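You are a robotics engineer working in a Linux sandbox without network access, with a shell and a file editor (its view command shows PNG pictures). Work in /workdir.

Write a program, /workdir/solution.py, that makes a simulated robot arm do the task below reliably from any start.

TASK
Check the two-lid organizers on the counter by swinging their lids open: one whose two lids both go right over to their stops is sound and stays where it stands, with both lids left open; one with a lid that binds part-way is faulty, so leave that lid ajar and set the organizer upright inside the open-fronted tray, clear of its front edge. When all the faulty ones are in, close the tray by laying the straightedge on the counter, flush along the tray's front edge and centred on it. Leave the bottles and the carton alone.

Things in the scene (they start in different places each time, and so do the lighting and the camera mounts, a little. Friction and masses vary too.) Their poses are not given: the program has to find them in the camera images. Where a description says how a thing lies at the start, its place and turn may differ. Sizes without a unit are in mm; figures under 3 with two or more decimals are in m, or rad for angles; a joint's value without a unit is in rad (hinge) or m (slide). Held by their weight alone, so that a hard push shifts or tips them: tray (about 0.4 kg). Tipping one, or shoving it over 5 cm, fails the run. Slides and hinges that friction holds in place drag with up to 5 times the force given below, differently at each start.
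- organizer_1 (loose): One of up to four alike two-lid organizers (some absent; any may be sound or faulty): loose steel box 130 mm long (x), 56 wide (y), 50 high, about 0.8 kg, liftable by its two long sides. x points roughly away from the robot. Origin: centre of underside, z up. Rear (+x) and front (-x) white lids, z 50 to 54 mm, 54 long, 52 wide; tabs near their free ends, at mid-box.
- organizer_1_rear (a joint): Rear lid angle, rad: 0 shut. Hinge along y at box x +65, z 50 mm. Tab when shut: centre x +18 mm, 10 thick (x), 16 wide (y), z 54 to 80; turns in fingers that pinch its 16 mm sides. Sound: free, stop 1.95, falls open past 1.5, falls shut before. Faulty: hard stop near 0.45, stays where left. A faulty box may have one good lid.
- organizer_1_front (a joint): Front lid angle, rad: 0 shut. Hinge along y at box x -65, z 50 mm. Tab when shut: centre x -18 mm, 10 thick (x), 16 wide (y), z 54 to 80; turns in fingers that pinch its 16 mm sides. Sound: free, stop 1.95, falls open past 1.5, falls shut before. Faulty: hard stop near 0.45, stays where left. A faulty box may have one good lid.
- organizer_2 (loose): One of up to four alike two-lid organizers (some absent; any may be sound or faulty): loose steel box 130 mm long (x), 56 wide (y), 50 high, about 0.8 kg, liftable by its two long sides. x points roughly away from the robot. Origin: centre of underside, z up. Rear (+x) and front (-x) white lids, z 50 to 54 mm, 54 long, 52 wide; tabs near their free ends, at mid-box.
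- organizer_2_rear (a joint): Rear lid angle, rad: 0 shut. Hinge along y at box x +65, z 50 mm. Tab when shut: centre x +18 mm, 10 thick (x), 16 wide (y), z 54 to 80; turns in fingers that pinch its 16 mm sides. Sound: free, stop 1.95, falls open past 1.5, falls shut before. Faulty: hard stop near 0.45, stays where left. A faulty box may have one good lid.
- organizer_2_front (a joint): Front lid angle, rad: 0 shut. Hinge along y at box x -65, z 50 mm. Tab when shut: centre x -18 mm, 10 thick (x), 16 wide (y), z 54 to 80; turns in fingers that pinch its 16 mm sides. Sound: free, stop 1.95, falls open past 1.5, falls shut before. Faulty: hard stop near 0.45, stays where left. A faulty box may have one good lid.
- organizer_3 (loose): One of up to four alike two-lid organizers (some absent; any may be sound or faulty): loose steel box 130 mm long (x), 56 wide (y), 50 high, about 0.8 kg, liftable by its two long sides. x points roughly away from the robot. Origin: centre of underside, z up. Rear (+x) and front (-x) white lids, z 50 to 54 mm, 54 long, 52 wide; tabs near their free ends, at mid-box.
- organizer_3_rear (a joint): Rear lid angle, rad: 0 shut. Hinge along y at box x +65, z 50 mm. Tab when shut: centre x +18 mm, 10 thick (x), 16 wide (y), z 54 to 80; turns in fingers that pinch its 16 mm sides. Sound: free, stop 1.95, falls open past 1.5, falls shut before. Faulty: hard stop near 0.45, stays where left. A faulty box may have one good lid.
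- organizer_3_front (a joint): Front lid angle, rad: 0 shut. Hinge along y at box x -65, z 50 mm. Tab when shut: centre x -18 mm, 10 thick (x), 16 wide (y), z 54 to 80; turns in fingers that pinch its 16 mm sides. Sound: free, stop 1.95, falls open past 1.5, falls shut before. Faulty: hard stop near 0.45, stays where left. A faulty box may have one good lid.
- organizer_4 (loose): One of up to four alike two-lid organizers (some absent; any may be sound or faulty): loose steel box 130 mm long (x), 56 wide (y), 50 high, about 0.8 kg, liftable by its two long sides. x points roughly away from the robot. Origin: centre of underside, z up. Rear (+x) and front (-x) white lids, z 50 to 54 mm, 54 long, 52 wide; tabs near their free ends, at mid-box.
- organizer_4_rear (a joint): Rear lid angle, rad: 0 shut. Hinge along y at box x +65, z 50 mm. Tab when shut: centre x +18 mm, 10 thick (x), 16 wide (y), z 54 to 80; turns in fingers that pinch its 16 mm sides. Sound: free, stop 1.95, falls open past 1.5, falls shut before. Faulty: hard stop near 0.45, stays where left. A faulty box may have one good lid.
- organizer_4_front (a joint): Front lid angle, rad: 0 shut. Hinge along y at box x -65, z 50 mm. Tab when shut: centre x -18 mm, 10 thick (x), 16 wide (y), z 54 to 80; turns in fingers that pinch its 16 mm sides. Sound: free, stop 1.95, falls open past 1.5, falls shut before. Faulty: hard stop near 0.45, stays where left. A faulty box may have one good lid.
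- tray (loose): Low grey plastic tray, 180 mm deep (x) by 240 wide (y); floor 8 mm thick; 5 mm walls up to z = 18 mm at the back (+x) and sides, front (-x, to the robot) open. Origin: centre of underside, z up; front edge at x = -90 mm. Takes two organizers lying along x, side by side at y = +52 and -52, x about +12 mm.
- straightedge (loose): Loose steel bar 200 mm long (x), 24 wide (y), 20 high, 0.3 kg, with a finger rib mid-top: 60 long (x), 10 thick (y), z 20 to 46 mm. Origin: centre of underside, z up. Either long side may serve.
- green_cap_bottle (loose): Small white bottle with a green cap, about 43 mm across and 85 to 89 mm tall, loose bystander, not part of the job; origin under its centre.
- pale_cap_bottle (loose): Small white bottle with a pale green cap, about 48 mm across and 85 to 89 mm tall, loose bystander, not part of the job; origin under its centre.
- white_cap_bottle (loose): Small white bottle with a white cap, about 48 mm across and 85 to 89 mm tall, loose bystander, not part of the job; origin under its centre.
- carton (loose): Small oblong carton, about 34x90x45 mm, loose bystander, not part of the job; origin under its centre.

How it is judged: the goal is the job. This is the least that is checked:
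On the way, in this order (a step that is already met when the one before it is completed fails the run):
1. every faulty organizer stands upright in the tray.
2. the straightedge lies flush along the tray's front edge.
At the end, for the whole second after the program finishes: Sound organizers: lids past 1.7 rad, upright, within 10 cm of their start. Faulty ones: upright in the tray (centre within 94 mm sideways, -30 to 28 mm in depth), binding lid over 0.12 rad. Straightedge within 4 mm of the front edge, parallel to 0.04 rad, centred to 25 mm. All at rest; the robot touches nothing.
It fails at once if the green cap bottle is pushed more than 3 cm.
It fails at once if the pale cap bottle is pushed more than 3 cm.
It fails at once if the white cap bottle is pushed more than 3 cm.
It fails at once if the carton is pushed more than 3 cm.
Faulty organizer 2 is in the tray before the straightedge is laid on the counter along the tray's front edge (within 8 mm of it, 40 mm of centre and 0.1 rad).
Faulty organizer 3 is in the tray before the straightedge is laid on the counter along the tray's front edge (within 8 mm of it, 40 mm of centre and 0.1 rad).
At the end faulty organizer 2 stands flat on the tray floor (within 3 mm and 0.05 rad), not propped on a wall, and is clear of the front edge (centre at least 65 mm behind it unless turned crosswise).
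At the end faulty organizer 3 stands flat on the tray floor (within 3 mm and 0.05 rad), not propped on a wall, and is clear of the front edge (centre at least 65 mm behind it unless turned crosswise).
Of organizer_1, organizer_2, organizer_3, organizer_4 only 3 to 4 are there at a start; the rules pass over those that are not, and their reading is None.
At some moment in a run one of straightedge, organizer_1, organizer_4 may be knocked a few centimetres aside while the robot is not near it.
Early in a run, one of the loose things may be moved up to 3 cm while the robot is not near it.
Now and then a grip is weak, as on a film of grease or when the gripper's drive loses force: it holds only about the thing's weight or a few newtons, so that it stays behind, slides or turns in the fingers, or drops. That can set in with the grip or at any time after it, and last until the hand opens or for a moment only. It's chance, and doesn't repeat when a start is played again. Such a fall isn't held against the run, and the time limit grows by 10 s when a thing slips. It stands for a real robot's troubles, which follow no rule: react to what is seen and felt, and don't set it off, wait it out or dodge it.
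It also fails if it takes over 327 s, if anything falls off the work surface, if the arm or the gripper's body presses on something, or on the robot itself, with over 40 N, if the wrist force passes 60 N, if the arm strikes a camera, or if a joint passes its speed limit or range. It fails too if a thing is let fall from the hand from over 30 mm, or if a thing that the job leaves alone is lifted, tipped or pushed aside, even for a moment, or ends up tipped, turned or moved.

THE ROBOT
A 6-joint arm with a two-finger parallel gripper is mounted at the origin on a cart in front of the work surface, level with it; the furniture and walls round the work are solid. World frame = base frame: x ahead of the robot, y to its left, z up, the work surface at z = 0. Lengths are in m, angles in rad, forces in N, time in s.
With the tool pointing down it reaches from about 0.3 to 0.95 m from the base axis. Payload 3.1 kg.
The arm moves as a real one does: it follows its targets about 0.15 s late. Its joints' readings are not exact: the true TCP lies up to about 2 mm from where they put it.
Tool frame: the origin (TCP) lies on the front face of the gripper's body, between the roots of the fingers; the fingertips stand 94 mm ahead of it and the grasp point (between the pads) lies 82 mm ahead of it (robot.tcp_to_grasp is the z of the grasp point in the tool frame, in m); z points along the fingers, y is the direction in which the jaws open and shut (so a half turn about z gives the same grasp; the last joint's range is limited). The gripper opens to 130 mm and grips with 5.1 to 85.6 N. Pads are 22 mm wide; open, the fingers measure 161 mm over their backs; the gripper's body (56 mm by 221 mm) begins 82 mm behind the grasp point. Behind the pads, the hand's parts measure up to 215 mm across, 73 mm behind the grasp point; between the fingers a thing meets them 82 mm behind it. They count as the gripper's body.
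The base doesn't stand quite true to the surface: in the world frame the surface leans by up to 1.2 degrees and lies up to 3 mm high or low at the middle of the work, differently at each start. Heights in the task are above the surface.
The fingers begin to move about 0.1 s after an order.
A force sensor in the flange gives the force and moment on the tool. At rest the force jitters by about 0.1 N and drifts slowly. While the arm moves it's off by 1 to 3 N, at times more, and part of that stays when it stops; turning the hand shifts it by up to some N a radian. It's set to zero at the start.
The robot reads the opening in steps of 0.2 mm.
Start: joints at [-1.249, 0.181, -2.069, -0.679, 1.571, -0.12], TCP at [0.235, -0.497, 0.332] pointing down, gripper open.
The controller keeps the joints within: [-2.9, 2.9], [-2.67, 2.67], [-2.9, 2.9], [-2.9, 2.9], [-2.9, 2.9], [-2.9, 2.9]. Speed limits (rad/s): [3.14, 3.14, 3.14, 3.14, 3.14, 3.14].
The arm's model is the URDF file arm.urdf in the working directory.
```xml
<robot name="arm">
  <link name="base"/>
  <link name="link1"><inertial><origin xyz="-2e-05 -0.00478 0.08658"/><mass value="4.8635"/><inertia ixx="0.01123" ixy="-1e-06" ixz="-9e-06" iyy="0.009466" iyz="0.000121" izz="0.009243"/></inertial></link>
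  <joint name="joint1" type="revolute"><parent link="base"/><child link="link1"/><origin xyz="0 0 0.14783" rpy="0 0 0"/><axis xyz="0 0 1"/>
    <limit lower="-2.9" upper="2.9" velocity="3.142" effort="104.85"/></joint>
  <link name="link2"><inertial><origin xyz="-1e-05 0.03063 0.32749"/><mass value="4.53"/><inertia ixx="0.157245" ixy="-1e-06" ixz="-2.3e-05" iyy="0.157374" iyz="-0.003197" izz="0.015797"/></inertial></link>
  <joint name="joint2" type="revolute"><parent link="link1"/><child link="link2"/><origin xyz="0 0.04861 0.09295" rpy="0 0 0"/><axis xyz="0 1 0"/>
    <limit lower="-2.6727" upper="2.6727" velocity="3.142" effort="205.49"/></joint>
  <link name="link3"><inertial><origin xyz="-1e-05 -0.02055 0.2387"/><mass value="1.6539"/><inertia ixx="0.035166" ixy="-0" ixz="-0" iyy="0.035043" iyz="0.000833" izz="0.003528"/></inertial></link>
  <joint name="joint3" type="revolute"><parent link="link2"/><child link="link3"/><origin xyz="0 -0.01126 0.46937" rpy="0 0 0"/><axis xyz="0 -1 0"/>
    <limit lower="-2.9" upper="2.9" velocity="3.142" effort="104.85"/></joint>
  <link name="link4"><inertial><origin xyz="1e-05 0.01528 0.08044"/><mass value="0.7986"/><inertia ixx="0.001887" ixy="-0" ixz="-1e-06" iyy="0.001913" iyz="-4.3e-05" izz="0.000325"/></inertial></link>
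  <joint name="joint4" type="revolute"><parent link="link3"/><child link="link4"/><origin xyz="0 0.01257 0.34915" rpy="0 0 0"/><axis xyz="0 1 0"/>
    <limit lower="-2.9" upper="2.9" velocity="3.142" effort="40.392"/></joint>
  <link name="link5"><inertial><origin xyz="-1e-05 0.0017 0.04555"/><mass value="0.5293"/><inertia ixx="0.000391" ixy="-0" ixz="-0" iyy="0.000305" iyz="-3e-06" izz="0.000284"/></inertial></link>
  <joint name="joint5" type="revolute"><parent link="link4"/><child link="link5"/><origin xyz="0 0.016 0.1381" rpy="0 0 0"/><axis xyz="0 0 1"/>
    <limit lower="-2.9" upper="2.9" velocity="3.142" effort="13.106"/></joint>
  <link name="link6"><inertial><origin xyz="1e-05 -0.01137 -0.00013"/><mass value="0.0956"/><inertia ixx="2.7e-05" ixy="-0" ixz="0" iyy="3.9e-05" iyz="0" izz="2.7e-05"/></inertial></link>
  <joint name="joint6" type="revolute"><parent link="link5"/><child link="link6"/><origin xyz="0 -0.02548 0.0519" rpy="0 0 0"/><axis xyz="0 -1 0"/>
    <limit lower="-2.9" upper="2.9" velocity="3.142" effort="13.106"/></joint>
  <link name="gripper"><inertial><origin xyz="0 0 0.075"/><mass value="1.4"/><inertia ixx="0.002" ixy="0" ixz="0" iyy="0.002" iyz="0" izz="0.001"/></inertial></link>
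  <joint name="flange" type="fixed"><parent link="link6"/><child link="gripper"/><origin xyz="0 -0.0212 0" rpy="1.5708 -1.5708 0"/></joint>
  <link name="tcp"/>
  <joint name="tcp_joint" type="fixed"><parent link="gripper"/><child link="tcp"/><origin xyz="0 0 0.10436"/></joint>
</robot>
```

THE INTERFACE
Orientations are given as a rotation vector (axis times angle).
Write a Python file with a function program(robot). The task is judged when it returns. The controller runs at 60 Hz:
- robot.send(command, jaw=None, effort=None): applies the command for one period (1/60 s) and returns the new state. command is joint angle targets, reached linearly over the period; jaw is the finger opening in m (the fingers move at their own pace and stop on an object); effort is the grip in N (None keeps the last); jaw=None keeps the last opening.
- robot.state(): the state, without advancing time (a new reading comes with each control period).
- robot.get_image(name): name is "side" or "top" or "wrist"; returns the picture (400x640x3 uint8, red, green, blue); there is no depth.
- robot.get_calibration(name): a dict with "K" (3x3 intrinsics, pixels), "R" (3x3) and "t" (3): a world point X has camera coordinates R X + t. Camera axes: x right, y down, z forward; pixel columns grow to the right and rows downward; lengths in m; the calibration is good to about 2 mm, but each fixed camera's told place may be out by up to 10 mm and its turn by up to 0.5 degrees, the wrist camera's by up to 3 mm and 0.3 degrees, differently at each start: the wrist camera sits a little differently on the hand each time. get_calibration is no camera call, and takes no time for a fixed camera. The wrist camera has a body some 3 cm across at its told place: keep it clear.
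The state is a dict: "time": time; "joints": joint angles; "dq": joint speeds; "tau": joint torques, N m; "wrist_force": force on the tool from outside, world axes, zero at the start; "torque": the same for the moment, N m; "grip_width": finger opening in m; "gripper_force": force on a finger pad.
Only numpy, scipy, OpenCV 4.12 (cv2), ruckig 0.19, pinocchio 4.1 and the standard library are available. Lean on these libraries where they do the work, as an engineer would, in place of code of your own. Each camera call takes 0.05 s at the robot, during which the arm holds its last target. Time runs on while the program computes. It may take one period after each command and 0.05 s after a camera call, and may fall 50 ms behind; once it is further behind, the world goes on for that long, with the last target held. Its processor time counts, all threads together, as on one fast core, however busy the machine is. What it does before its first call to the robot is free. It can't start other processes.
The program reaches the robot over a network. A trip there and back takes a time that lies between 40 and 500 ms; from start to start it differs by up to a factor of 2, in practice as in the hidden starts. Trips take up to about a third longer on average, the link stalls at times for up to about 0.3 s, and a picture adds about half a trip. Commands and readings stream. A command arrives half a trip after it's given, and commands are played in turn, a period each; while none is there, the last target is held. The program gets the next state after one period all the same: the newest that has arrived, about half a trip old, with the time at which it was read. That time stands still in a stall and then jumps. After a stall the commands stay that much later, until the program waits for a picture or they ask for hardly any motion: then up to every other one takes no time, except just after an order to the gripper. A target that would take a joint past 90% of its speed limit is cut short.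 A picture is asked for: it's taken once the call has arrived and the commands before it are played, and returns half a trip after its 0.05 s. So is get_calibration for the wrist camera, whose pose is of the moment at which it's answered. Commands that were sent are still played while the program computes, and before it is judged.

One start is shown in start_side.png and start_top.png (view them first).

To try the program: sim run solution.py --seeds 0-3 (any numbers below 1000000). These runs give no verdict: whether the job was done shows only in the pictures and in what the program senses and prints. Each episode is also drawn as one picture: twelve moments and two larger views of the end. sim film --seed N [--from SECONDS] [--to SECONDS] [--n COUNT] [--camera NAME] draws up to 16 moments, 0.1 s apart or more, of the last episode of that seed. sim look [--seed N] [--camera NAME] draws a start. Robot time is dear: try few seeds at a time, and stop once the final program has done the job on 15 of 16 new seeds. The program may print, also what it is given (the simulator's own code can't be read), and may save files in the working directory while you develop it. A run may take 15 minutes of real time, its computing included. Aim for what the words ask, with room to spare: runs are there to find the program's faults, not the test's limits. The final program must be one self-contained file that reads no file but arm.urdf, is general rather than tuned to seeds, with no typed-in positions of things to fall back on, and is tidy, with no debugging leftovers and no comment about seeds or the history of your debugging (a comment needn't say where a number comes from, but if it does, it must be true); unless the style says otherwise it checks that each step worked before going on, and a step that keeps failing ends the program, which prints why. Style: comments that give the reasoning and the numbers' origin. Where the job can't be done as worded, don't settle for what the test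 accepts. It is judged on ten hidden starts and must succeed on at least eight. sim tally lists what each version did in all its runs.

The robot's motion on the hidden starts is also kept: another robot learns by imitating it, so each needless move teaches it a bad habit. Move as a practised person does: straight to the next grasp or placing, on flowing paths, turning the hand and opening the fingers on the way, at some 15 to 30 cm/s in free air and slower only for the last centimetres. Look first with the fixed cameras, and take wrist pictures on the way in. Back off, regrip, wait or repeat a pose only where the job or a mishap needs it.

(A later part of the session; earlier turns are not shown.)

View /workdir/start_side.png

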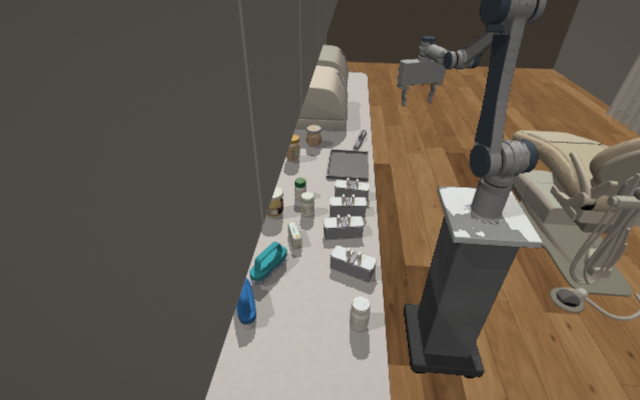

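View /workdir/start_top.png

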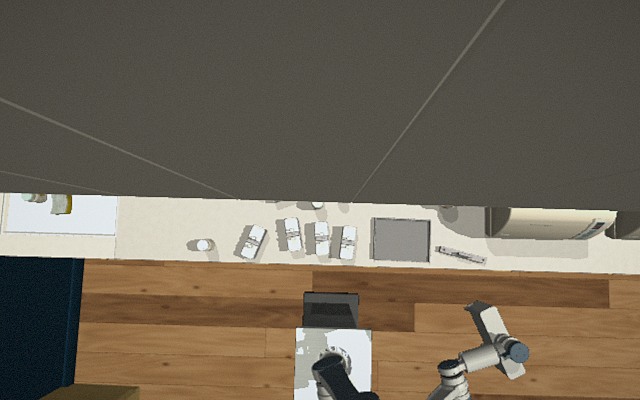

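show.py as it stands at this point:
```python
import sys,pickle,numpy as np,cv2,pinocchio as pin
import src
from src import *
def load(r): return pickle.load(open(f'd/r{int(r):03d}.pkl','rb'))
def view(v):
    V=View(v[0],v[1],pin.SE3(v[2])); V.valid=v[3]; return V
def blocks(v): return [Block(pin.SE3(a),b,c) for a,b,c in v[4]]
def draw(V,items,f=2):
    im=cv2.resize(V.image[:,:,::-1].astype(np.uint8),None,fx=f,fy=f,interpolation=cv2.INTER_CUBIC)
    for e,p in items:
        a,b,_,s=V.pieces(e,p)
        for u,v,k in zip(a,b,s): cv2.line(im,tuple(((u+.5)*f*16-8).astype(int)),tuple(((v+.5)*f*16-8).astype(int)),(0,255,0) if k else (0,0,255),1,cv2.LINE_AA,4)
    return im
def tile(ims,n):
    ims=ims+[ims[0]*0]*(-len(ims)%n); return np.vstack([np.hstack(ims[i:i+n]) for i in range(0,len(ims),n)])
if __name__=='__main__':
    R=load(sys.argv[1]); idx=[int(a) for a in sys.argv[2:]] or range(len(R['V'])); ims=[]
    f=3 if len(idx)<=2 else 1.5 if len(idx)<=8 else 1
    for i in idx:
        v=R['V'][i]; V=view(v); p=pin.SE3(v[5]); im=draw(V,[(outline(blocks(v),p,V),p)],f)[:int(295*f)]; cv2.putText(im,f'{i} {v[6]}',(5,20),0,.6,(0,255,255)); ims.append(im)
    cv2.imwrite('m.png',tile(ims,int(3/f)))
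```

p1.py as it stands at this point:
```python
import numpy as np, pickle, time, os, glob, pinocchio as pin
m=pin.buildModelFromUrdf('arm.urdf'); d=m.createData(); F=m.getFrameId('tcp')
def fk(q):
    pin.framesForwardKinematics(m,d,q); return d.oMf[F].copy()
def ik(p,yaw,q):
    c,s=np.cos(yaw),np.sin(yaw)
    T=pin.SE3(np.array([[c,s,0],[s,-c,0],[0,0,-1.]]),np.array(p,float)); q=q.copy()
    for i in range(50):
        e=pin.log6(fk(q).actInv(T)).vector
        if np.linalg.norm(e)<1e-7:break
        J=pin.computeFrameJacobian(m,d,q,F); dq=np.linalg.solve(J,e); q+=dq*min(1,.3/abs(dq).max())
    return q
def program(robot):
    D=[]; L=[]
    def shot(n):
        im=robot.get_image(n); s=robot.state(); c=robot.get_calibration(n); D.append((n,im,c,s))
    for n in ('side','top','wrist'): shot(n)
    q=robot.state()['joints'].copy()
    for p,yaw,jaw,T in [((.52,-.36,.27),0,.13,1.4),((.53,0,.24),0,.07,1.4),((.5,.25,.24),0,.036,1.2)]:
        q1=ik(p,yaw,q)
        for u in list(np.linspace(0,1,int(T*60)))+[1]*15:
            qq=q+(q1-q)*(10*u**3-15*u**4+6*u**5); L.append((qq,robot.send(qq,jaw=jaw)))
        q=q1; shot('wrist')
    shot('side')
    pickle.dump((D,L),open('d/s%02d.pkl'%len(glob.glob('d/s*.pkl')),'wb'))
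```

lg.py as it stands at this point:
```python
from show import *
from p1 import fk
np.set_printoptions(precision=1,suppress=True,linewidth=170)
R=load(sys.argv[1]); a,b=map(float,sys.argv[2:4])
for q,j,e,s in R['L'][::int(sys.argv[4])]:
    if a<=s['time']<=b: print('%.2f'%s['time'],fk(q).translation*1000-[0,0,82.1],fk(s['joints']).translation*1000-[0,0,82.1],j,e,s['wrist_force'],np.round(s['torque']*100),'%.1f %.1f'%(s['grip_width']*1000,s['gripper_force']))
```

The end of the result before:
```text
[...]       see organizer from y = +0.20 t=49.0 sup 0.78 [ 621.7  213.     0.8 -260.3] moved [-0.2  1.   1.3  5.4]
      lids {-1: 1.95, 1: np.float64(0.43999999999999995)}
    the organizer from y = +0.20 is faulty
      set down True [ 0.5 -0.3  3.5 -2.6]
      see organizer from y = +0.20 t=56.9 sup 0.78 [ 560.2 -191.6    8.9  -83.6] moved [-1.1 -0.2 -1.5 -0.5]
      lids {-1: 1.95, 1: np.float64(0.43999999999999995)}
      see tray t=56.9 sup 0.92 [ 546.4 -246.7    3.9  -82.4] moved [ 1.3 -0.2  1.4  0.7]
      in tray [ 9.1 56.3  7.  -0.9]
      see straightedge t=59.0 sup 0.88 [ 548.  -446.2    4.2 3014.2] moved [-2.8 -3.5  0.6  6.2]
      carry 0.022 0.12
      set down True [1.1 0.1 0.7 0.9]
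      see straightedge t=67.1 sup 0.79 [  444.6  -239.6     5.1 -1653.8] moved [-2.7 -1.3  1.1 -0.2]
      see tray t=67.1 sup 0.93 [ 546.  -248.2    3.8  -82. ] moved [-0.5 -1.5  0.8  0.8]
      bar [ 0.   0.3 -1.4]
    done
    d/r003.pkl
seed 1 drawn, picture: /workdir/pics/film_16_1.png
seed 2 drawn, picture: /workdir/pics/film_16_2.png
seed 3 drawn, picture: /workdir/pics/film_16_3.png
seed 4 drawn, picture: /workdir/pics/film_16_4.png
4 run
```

```bash
cd /workdir; grep -B2 'lids.*float' o.txt | grep 'lid [-1]' | awk '{ if ($0 !~ / [4-9][0-9]\]/) print }' | head -60; python3 - <<'E'
from show import *
from p1 import fk
np.set_printoptions(precision=1,suppress=True,linewidth=170)
for r in (3,4,5,6):
    L=load(r)['L']; t=np.array([l[3]['time'] for l in L]); f=np.array([l[3]['wrist_force'] for l in L]); dq=np.array([l[3]['dq'] for l in L]); c=np.abs(np.diff([l[0] for l in L],axis=0))*60
    from scipy.signal import find_peaks
    print(r,[(round(t[i],1),round(f[i,2])) for i in find_peaks(f[:,2],height=8,distance=60)[0]],'dq',t[abs(dq).max(1).argmax()],abs(dq).max(0),c.max(0),t[c.max(1).argmax()])
E
python3 lg.py 3 54.0 55.4 3; python3 lg.py 6 38.5 39.8 3; python3 show.py 6 4 5
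```

View /workdir/m.png

```text
       lid -1 [46 37 28 25 20 12 13 46 80 33 14 10 29  4  2 29]
       lid -1 [22 39 45 52 24 12 13 53 82 30 13 10 17  3  3 17]
       lid -1 [90 62 31 14 11 16 26 15  9  6  5 15 10  9 14  3]
       lid 1 [ 8  8  7 20  7  7 10 43 86 28  6  7 18  4  3  0]
       lid 1 [ 3  8  6 23  6  6 10 44 85 33  7  5 18  2  4 24]
       lid 1 [ 6  9 10 22  8 10 13 52 87 31  6  9 18  3  4  1]
       lid -1 [94 27  6  8 32 12  6 14 29  5 10 18 13 13 25  0]
       lid 1 [66 69 56 43 32 30 25 26 36 18 16 14 16 12 10  7]
       lid -1 [27 18 24 13 10 23 60 67 25 13 23 23 13 14  8  0]
       lid -1 [28 13 25 21 26 16 52 83 33  7 14 21  7 14  8  1]
       lid -1 [92 62 29 11 12 15 21 24 17  7  6  8 17 12 13 13]
       lid 1 [23 20 21 36 19 15 16 57 83 24  6  9 21  3  8  6]
       lid 1 [18 22 18 30 12 12 17 53 86 30  7  7 20  6  6  8]
       lid 1 [48 41 22 31 13 13 19 48 84 32  9  9 20  6  7  1]
       lid -1 [81 38 19 10 14 22 19 25 14  6  5  4  5  6 10 15]
       lid 1 [61 40 37 16 18 16 24 63 65 21 10 13  4  2  1  0]
       lid 1 [49 64 78 57 31 14 22 59 68 30 11 11  9  3  2  1]
       lid 1 [34 19 19 30 14 18 18 46 81 24 13 10 10  1  2  0]
       lid 1 [42 65 62 63 34 18 21 55 82 37  5  9 14  2  2  1]
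       lid -1 [67 27  8  3  7 10  5  5 12 12 11  5 14 16 16  0]
       lid 1 [57 63 44 36 30 19 17 30 28 26 21 14 21 12 13 11]
       lid -1 [28  5  5 12  9  9 37 58 25  6  3  8  8  1  8 14]
       lid -1 [19  5 12  7  8 27 57 47  6  3  4  6  2  1  2  6]
       lid -1 [48 23 18 27 16 17 22 45 86 41 30 24 18  6  7 19]
       lid -1 [44 24 21 26 14 15 22 52 78 36 23 12 15  6  3 15]
       lid -1 [93 38 19 11 15 24 19 26 19  1  7 18 12 11 23 14]
       lid 1 [17 18 23 16 16 21 13 12 13 53 74 20  4 13  5  1]
       lid 1 [30 18 22 14 19 26 14 14  9 32 84 32  7 11  9  1]
       lid 1 [21 21 24 14 13 14 13 10  6 34 85 33  5 11  9  0]
3 [(np.float64(33.7), 10), (np.float64(54.9), 26), (np.float64(64.4), 32)] dq 62.375 [0.6 0.7 0.7 0.8 0.4 1.8] [0.6 0.7 0.8 0.9 0.  1.8] 62.2583
4 [(np.float64(21.3), 16), (np.float64(42.2), 14), (np.float64(77.5), 41)] dq 76.0167 [0.6 0.7 0.7 0.8 0.5 0.9] [0.6 0.7 0.8 0.9 0.  0.9] 75.825
5 [(np.float64(76.5), 31)] dq 75.025 [0.6 0.6 0.8 0.8 0.6 1.7] [0.6 0.7 0.9 0.9 0.  1.7] 74.6917
6 [(np.float64(39.3), 20), (np.float64(59.8), 10), (np.float64(84.7), 36)] dq 82.5833 [0.6 0.7 0.7 0.8 0.4 0.8] [0.6 0.7 0.8 0.9 0.  0.8] 86.1833
54.00 [ 561.3 -191.4   70.7] [ 562.  -192.1  104.8] 0.044 25.0 [ 5.5 -2.  -7.6] [ -7. -14.   4.] 56.0 25.0
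54.05 [ 561.3 -191.4   68.3] [ 561.9 -192.    94.8] 0.044 25.0 [ 4.6 -2.6 -8.6] [ -6. -14.   5.] 56.0 25.0
54.10 [ 561.3 -191.4   65.8] [ 561.7 -192.    86.2] 0.044 25.0 [ 4.1 -2.7 -8.3] [ -6. -12.   4.] 56.0 25.0
54.15 [ 561.3 -191.4   62.9] [ 561.5 -191.9   79.5] 0.044 25.0 [ 4.6 -1.3 -8.9] [ -3. -11.   3.] 56.0 25.0
54.20 [ 561.3 -191.4   59.9] [ 561.5 -191.9   74.7] 0.044 25.0 [ 4.6 -1.6 -9.7] [ -5. -10.   5.] 56.0 25.0
54.25 [ 561.3 -191.4   57. ] [ 561.7 -191.9   71.3] 0.044 25.0 [ 5.6 -1.6 -7.6] [ -7. -12.   6.] 56.0 25.0
54.30 [ 561.3 -191.4   54.5] [ 561.8 -191.9   68.4] 0.044 25.0 [ 4.9 -2.  -7.2] [ -7. -13.   5.] 56.0 25.0
54.35 [ 561.3 -191.4   53.2] [ 561.9 -191.9   65.5] 0.044 25.0 [ 4.5 -1.2 -7.5] [ -6. -13.   4.] 56.0 25.0
54.40 [ 561.3 -191.4   52.4] [ 561.8 -191.8   62.4] 0.044 25.0 [ 5.  -2.3 -7. ] [ -7. -13.   4.] 56.0 25.0
54.45 [ 561.3 -191.4   51.7] [ 561.6 -191.8   59.4] 0.044 25.0 [ 4.8 -1.7 -7.3] [ -6. -14.   4.] 56.0 25.0
54.50 [ 561.3 -191.4   50.9] [ 561.5 -191.7   56.7] 0.044 25.0 [ 4.5 -2.  -8.5] [ -5. -11.   4.] 56.0 25.0
54.55 [ 561.3 -191.4   50.2] [ 561.3 -191.6   54.8] 0.044 25.0 [ 4.6 -1.5 -8. ] [ -5. -12.   6.] 56.0 25.0
54.60 [ 561.3 -191.4   49.4] [ 561.4 -191.6   53.5] 0.044 25.0 [ 4.6 -1.3 -7.9] [ -5. -11.   4.] 56.0 25.0
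54.65 [ 561.3 -191.4   48.7] [ 561.4 -191.6   52.6] 0.044 25.0 [ 4.4 -1.4 -5.6] [ -4. -15.   4.] 56.0 25.0
54.70 [ 561.3 -191.4   47.9] [ 561.7 -191.6   52.4] 0.044 25.0 [-0.6  1.6  5. ] [ 16. 130.   2.] 56.0 25.0
54.75 [ 561.3 -191.4   48.1] [ 561.9 -191.6   52.4] 0.044 25.0 [-5.8  4.1 12.5] [ 64. 228.  -2.] 56.0 25.0
54.80 [ 561.3 -191.4   48.9] [ 562.  -191.5   52.3] 0.044 25.0 [-8.3  3.4 16.4] [ 51. 275. -11.] 56.0 25.0
54.85 [ 561.3 -191.4   50.4] [ 562.2 -191.4   52.2] 0.044 25.0 [-12.2   5.   22.2] [ 86. 337.  -5.] 56.0 25.0
54.90 [ 561.3 -191.4   51.8] [ 562.2 -191.4   52.1] 0.044 25.0 [-14.7   5.4  24.7] [106. 381.  -7.] 56.0 25.0
54.95 [ 561.3 -191.4   52.4] [ 562.2 -191.4   52.1] 0.044 25.0 [-14.    5.4  24.6] [105. 374.  -8.] 56.0 25.0
55.00 [ 561.3 -191.4   52.4] [ 562.2 -191.4   52.1] 0.044 25.0 [-13.    4.9  22.7] [ 95. 354.  -9.] 56.0 25.0
55.05 [ 561.3 -191.4   52.4] [ 562.2 -191.4   52.2] 0.066 25.0 [-3.8  1.7  9.2] [ 26. 162.  -5.] 56.0 25.0
55.10 [ 561.3 -191.4   52.4] [ 562.2 -191.5   52.3] 0.066 25.0 [ 6.8 -2.  -0.6] [-33. -52.   5.] 56.0 25.0
55.15 [ 561.3 -191.4   52.4] [ 562.  -191.5   52.3] 0.066 25.0 [ 7.2 -1.7 -0.4] [-37. -69.   5.] 56.0 25.0
55.20 [ 561.3 -191.4   52.4] [ 561.9 -191.4   52.3] 0.066 25.0 [ 6.  -1.8  1.4] [ -7. -27.   5.] 56.2 0.0
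55.25 [ 561.3 -191.4   52.6] [ 561.4 -191.3   51.8] 0.066 25.0 [ 5.  -1.4 -0.6] [ -4. -16.   5.] 62.0 0.0
55.30 [ 561.3 -191.4   53.4] [ 561.2 -191.5   51.8] 0.066 25.0 [ 4.9 -1.2 -0.1] [ -5. -16.   4.] 64.5 0.0
55.35 [ 561.3 -191.4   55.8] [ 561.1 -191.3   51.8] 0.066 25.0 [ 4.5 -1.2 -0.1] [ -2. -15.   4.] 65.5 0.0
55.40 [ 561.3 -191.4   60.3] [ 561.1 -191.3   51.9] 0.066 25.0 [ 4.5 -1.5 -0.3] [ -3. -16.   5.] 65.9 0.0
38.51 [ 595.8 -263.6   54. ] [ 597.2 -263.2   71.1] 0.044 25.0 [ -1.5  -0.1 -10.6] [-0. -1.  0.] 56.0 25.0
38.55 [ 595.8 -263.6   51. ] [ 597.1 -263.2   66.7] 0.044 25.0 [ -1.3  -0.4 -10.2] [ 4. -1. -1.] 56.0 25.0
38.61 [ 595.8 -263.6   48. ] [ 597.  -263.3   62.5] 0.044 25.0 [-1.9 -0.  -9.5] [-0.  2.  0.] 56.0 25.0
38.66 [ 595.8 -263.6   45.6] [ 597.1 -263.3   59.7] 0.044 25.0 [-1.4 -0.3 -8.3] [-0. -3.  0.] 56.0 25.0
38.71 [ 595.8 -263.6   44.2] [ 597.1 -263.4   56.9] 0.044 25.0 [-1.1  0.3 -9.2] [-1. -2.  1.] 56.0 25.0
38.76 [ 595.8 -263.6   43.5] [ 596.9 -263.3   53.9] 0.044 25.0 [-1.8  0.2 -8.8] [ 0. -0. -0.] 56.0 25.0
38.80 [ 595.8 -263.6   42.7] [ 596.7 -263.3   51.4] 0.044 25.0 [-2.4 -0.3 -8.6] [ 1. -1. -1.] 56.0 25.0
38.86 [ 595.8 -263.6   42. ] [ 596.4 -263.2   48.1] 0.044 25.0 [-2.  -0.4 -9.4] [ 1. -0. -1.] 56.0 25.0
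38.91 [ 595.8 -263.6   41.2] [ 596.2 -263.2   46. ] 0.044 25.0 [-3.1  0.1 -9.4] [2. 4. 0.] 56.0 25.0
38.95 [ 595.8 -263.6   40.5] [ 596.1 -263.3   44.9] 0.044 25.0 [-2.6  0.7 -9.2] [ 3.  1. -1.] 56.0 25.0
39.00 [ 595.8 -263.6   39.7] [ 596.1 -263.4   43.9] 0.044 25.0 [-2.   0.  -8.8] [ 2. -1. -1.] 56.0 25.0
39.06 [ 595.8 -263.6   39. ] [ 596.1 -263.5   43. ] 0.044 25.0 [-1.5  0.4 -8.1] [ 1. -2. -1.] 56.0 25.0
39.10 [ 595.8 -263.6   38.2] [ 596.2 -263.6   42.5] 0.044 25.0 [-5.8  2.4 -0.1] [ 89. 102.   2.] 56.0 25.0
39.14 [ 595.8 -263.6   38. ] [ 596.2 -263.6   42.5] 0.044 25.0 [-8.4  3.9  4.9] [129. 163.   1.] 56.0 25.0
39.21 [ 595.8 -263.6   38.6] [ 596.4 -263.7   42.4] 0.044 25.0 [-12.5   5.7  12.8] [193. 247.   2.] 56.0 25.0
39.26 [ 595.8 -263.6   39.9] [ 596.6 -263.7   42.4] 0.044 25.0 [-13.2   6.4  14.9] [211. 264.   7.] 56.0 25.0
39.31 [ 595.8 -263.6   41.4] [ 596.8 -263.8   42.3] 0.044 25.0 [-16.2   7.2  19.7] [246. 313.  11.] 56.0 25.1
39.36 [ 595.8 -263.6   42.3] [ 596.8 -263.8   42.3] 0.044 25.0 [-16.1   7.9  18.9] [248. 308.  10.] 56.0 25.1
39.41 [ 595.8 -263.6   42.5] [ 596.8 -263.8   42.3] 0.044 25.0 [-16.2   8.1  19.1] [249. 310.   9.] 56.0 25.1
39.45 [ 595.8 -263.6   42.5] [ 596.8 -263.8   42.3] 0.066 25.0 [-14.8   7.4  16.4] [232. 283.   9.] 56.0 25.1
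39.51 [ 595.8 -263.6   42.5] [ 596.8 -263.8   42.4] 0.066 25.0 [-6.4  4.4  5.2] [128. 112.   2.] 56.0 25.0
39.55 [ 595.8 -263.6   42.5] [ 596.8 -263.8   42.4] 0.066 25.0 [-1.3  2.2 -0.1] [59. -1. -0.] 56.0 25.0
39.60 [ 595.8 -263.6   42.5] [ 596.7 -263.8   42.4] 0.066 25.0 [ 2.1 -0.1 -2.2] [  5. -76.  -0.] 56.0 25.0
39.64 [ 595.8 -263.6   42.5] [ 596.4 -263.9   42.4] 0.066 25.0 [-1.7  0.7  0.5] [-3.  0.  1.] 56.9 0.0
39.71 [ 595.8 -263.6   43.1] [ 596.  -263.9   42.2] 0.066 25.0 [-2.4 -0.1 -0.3] [ 2.  6. -1.] 63.6 0.0
39.75 [ 595.8 -263.6   44.9] [ 595.9 -263.9   42.2] 0.066 25.0 [-1.9 -0.2  0. ] [ 1.  5. -1.] 64.9 0.0
```

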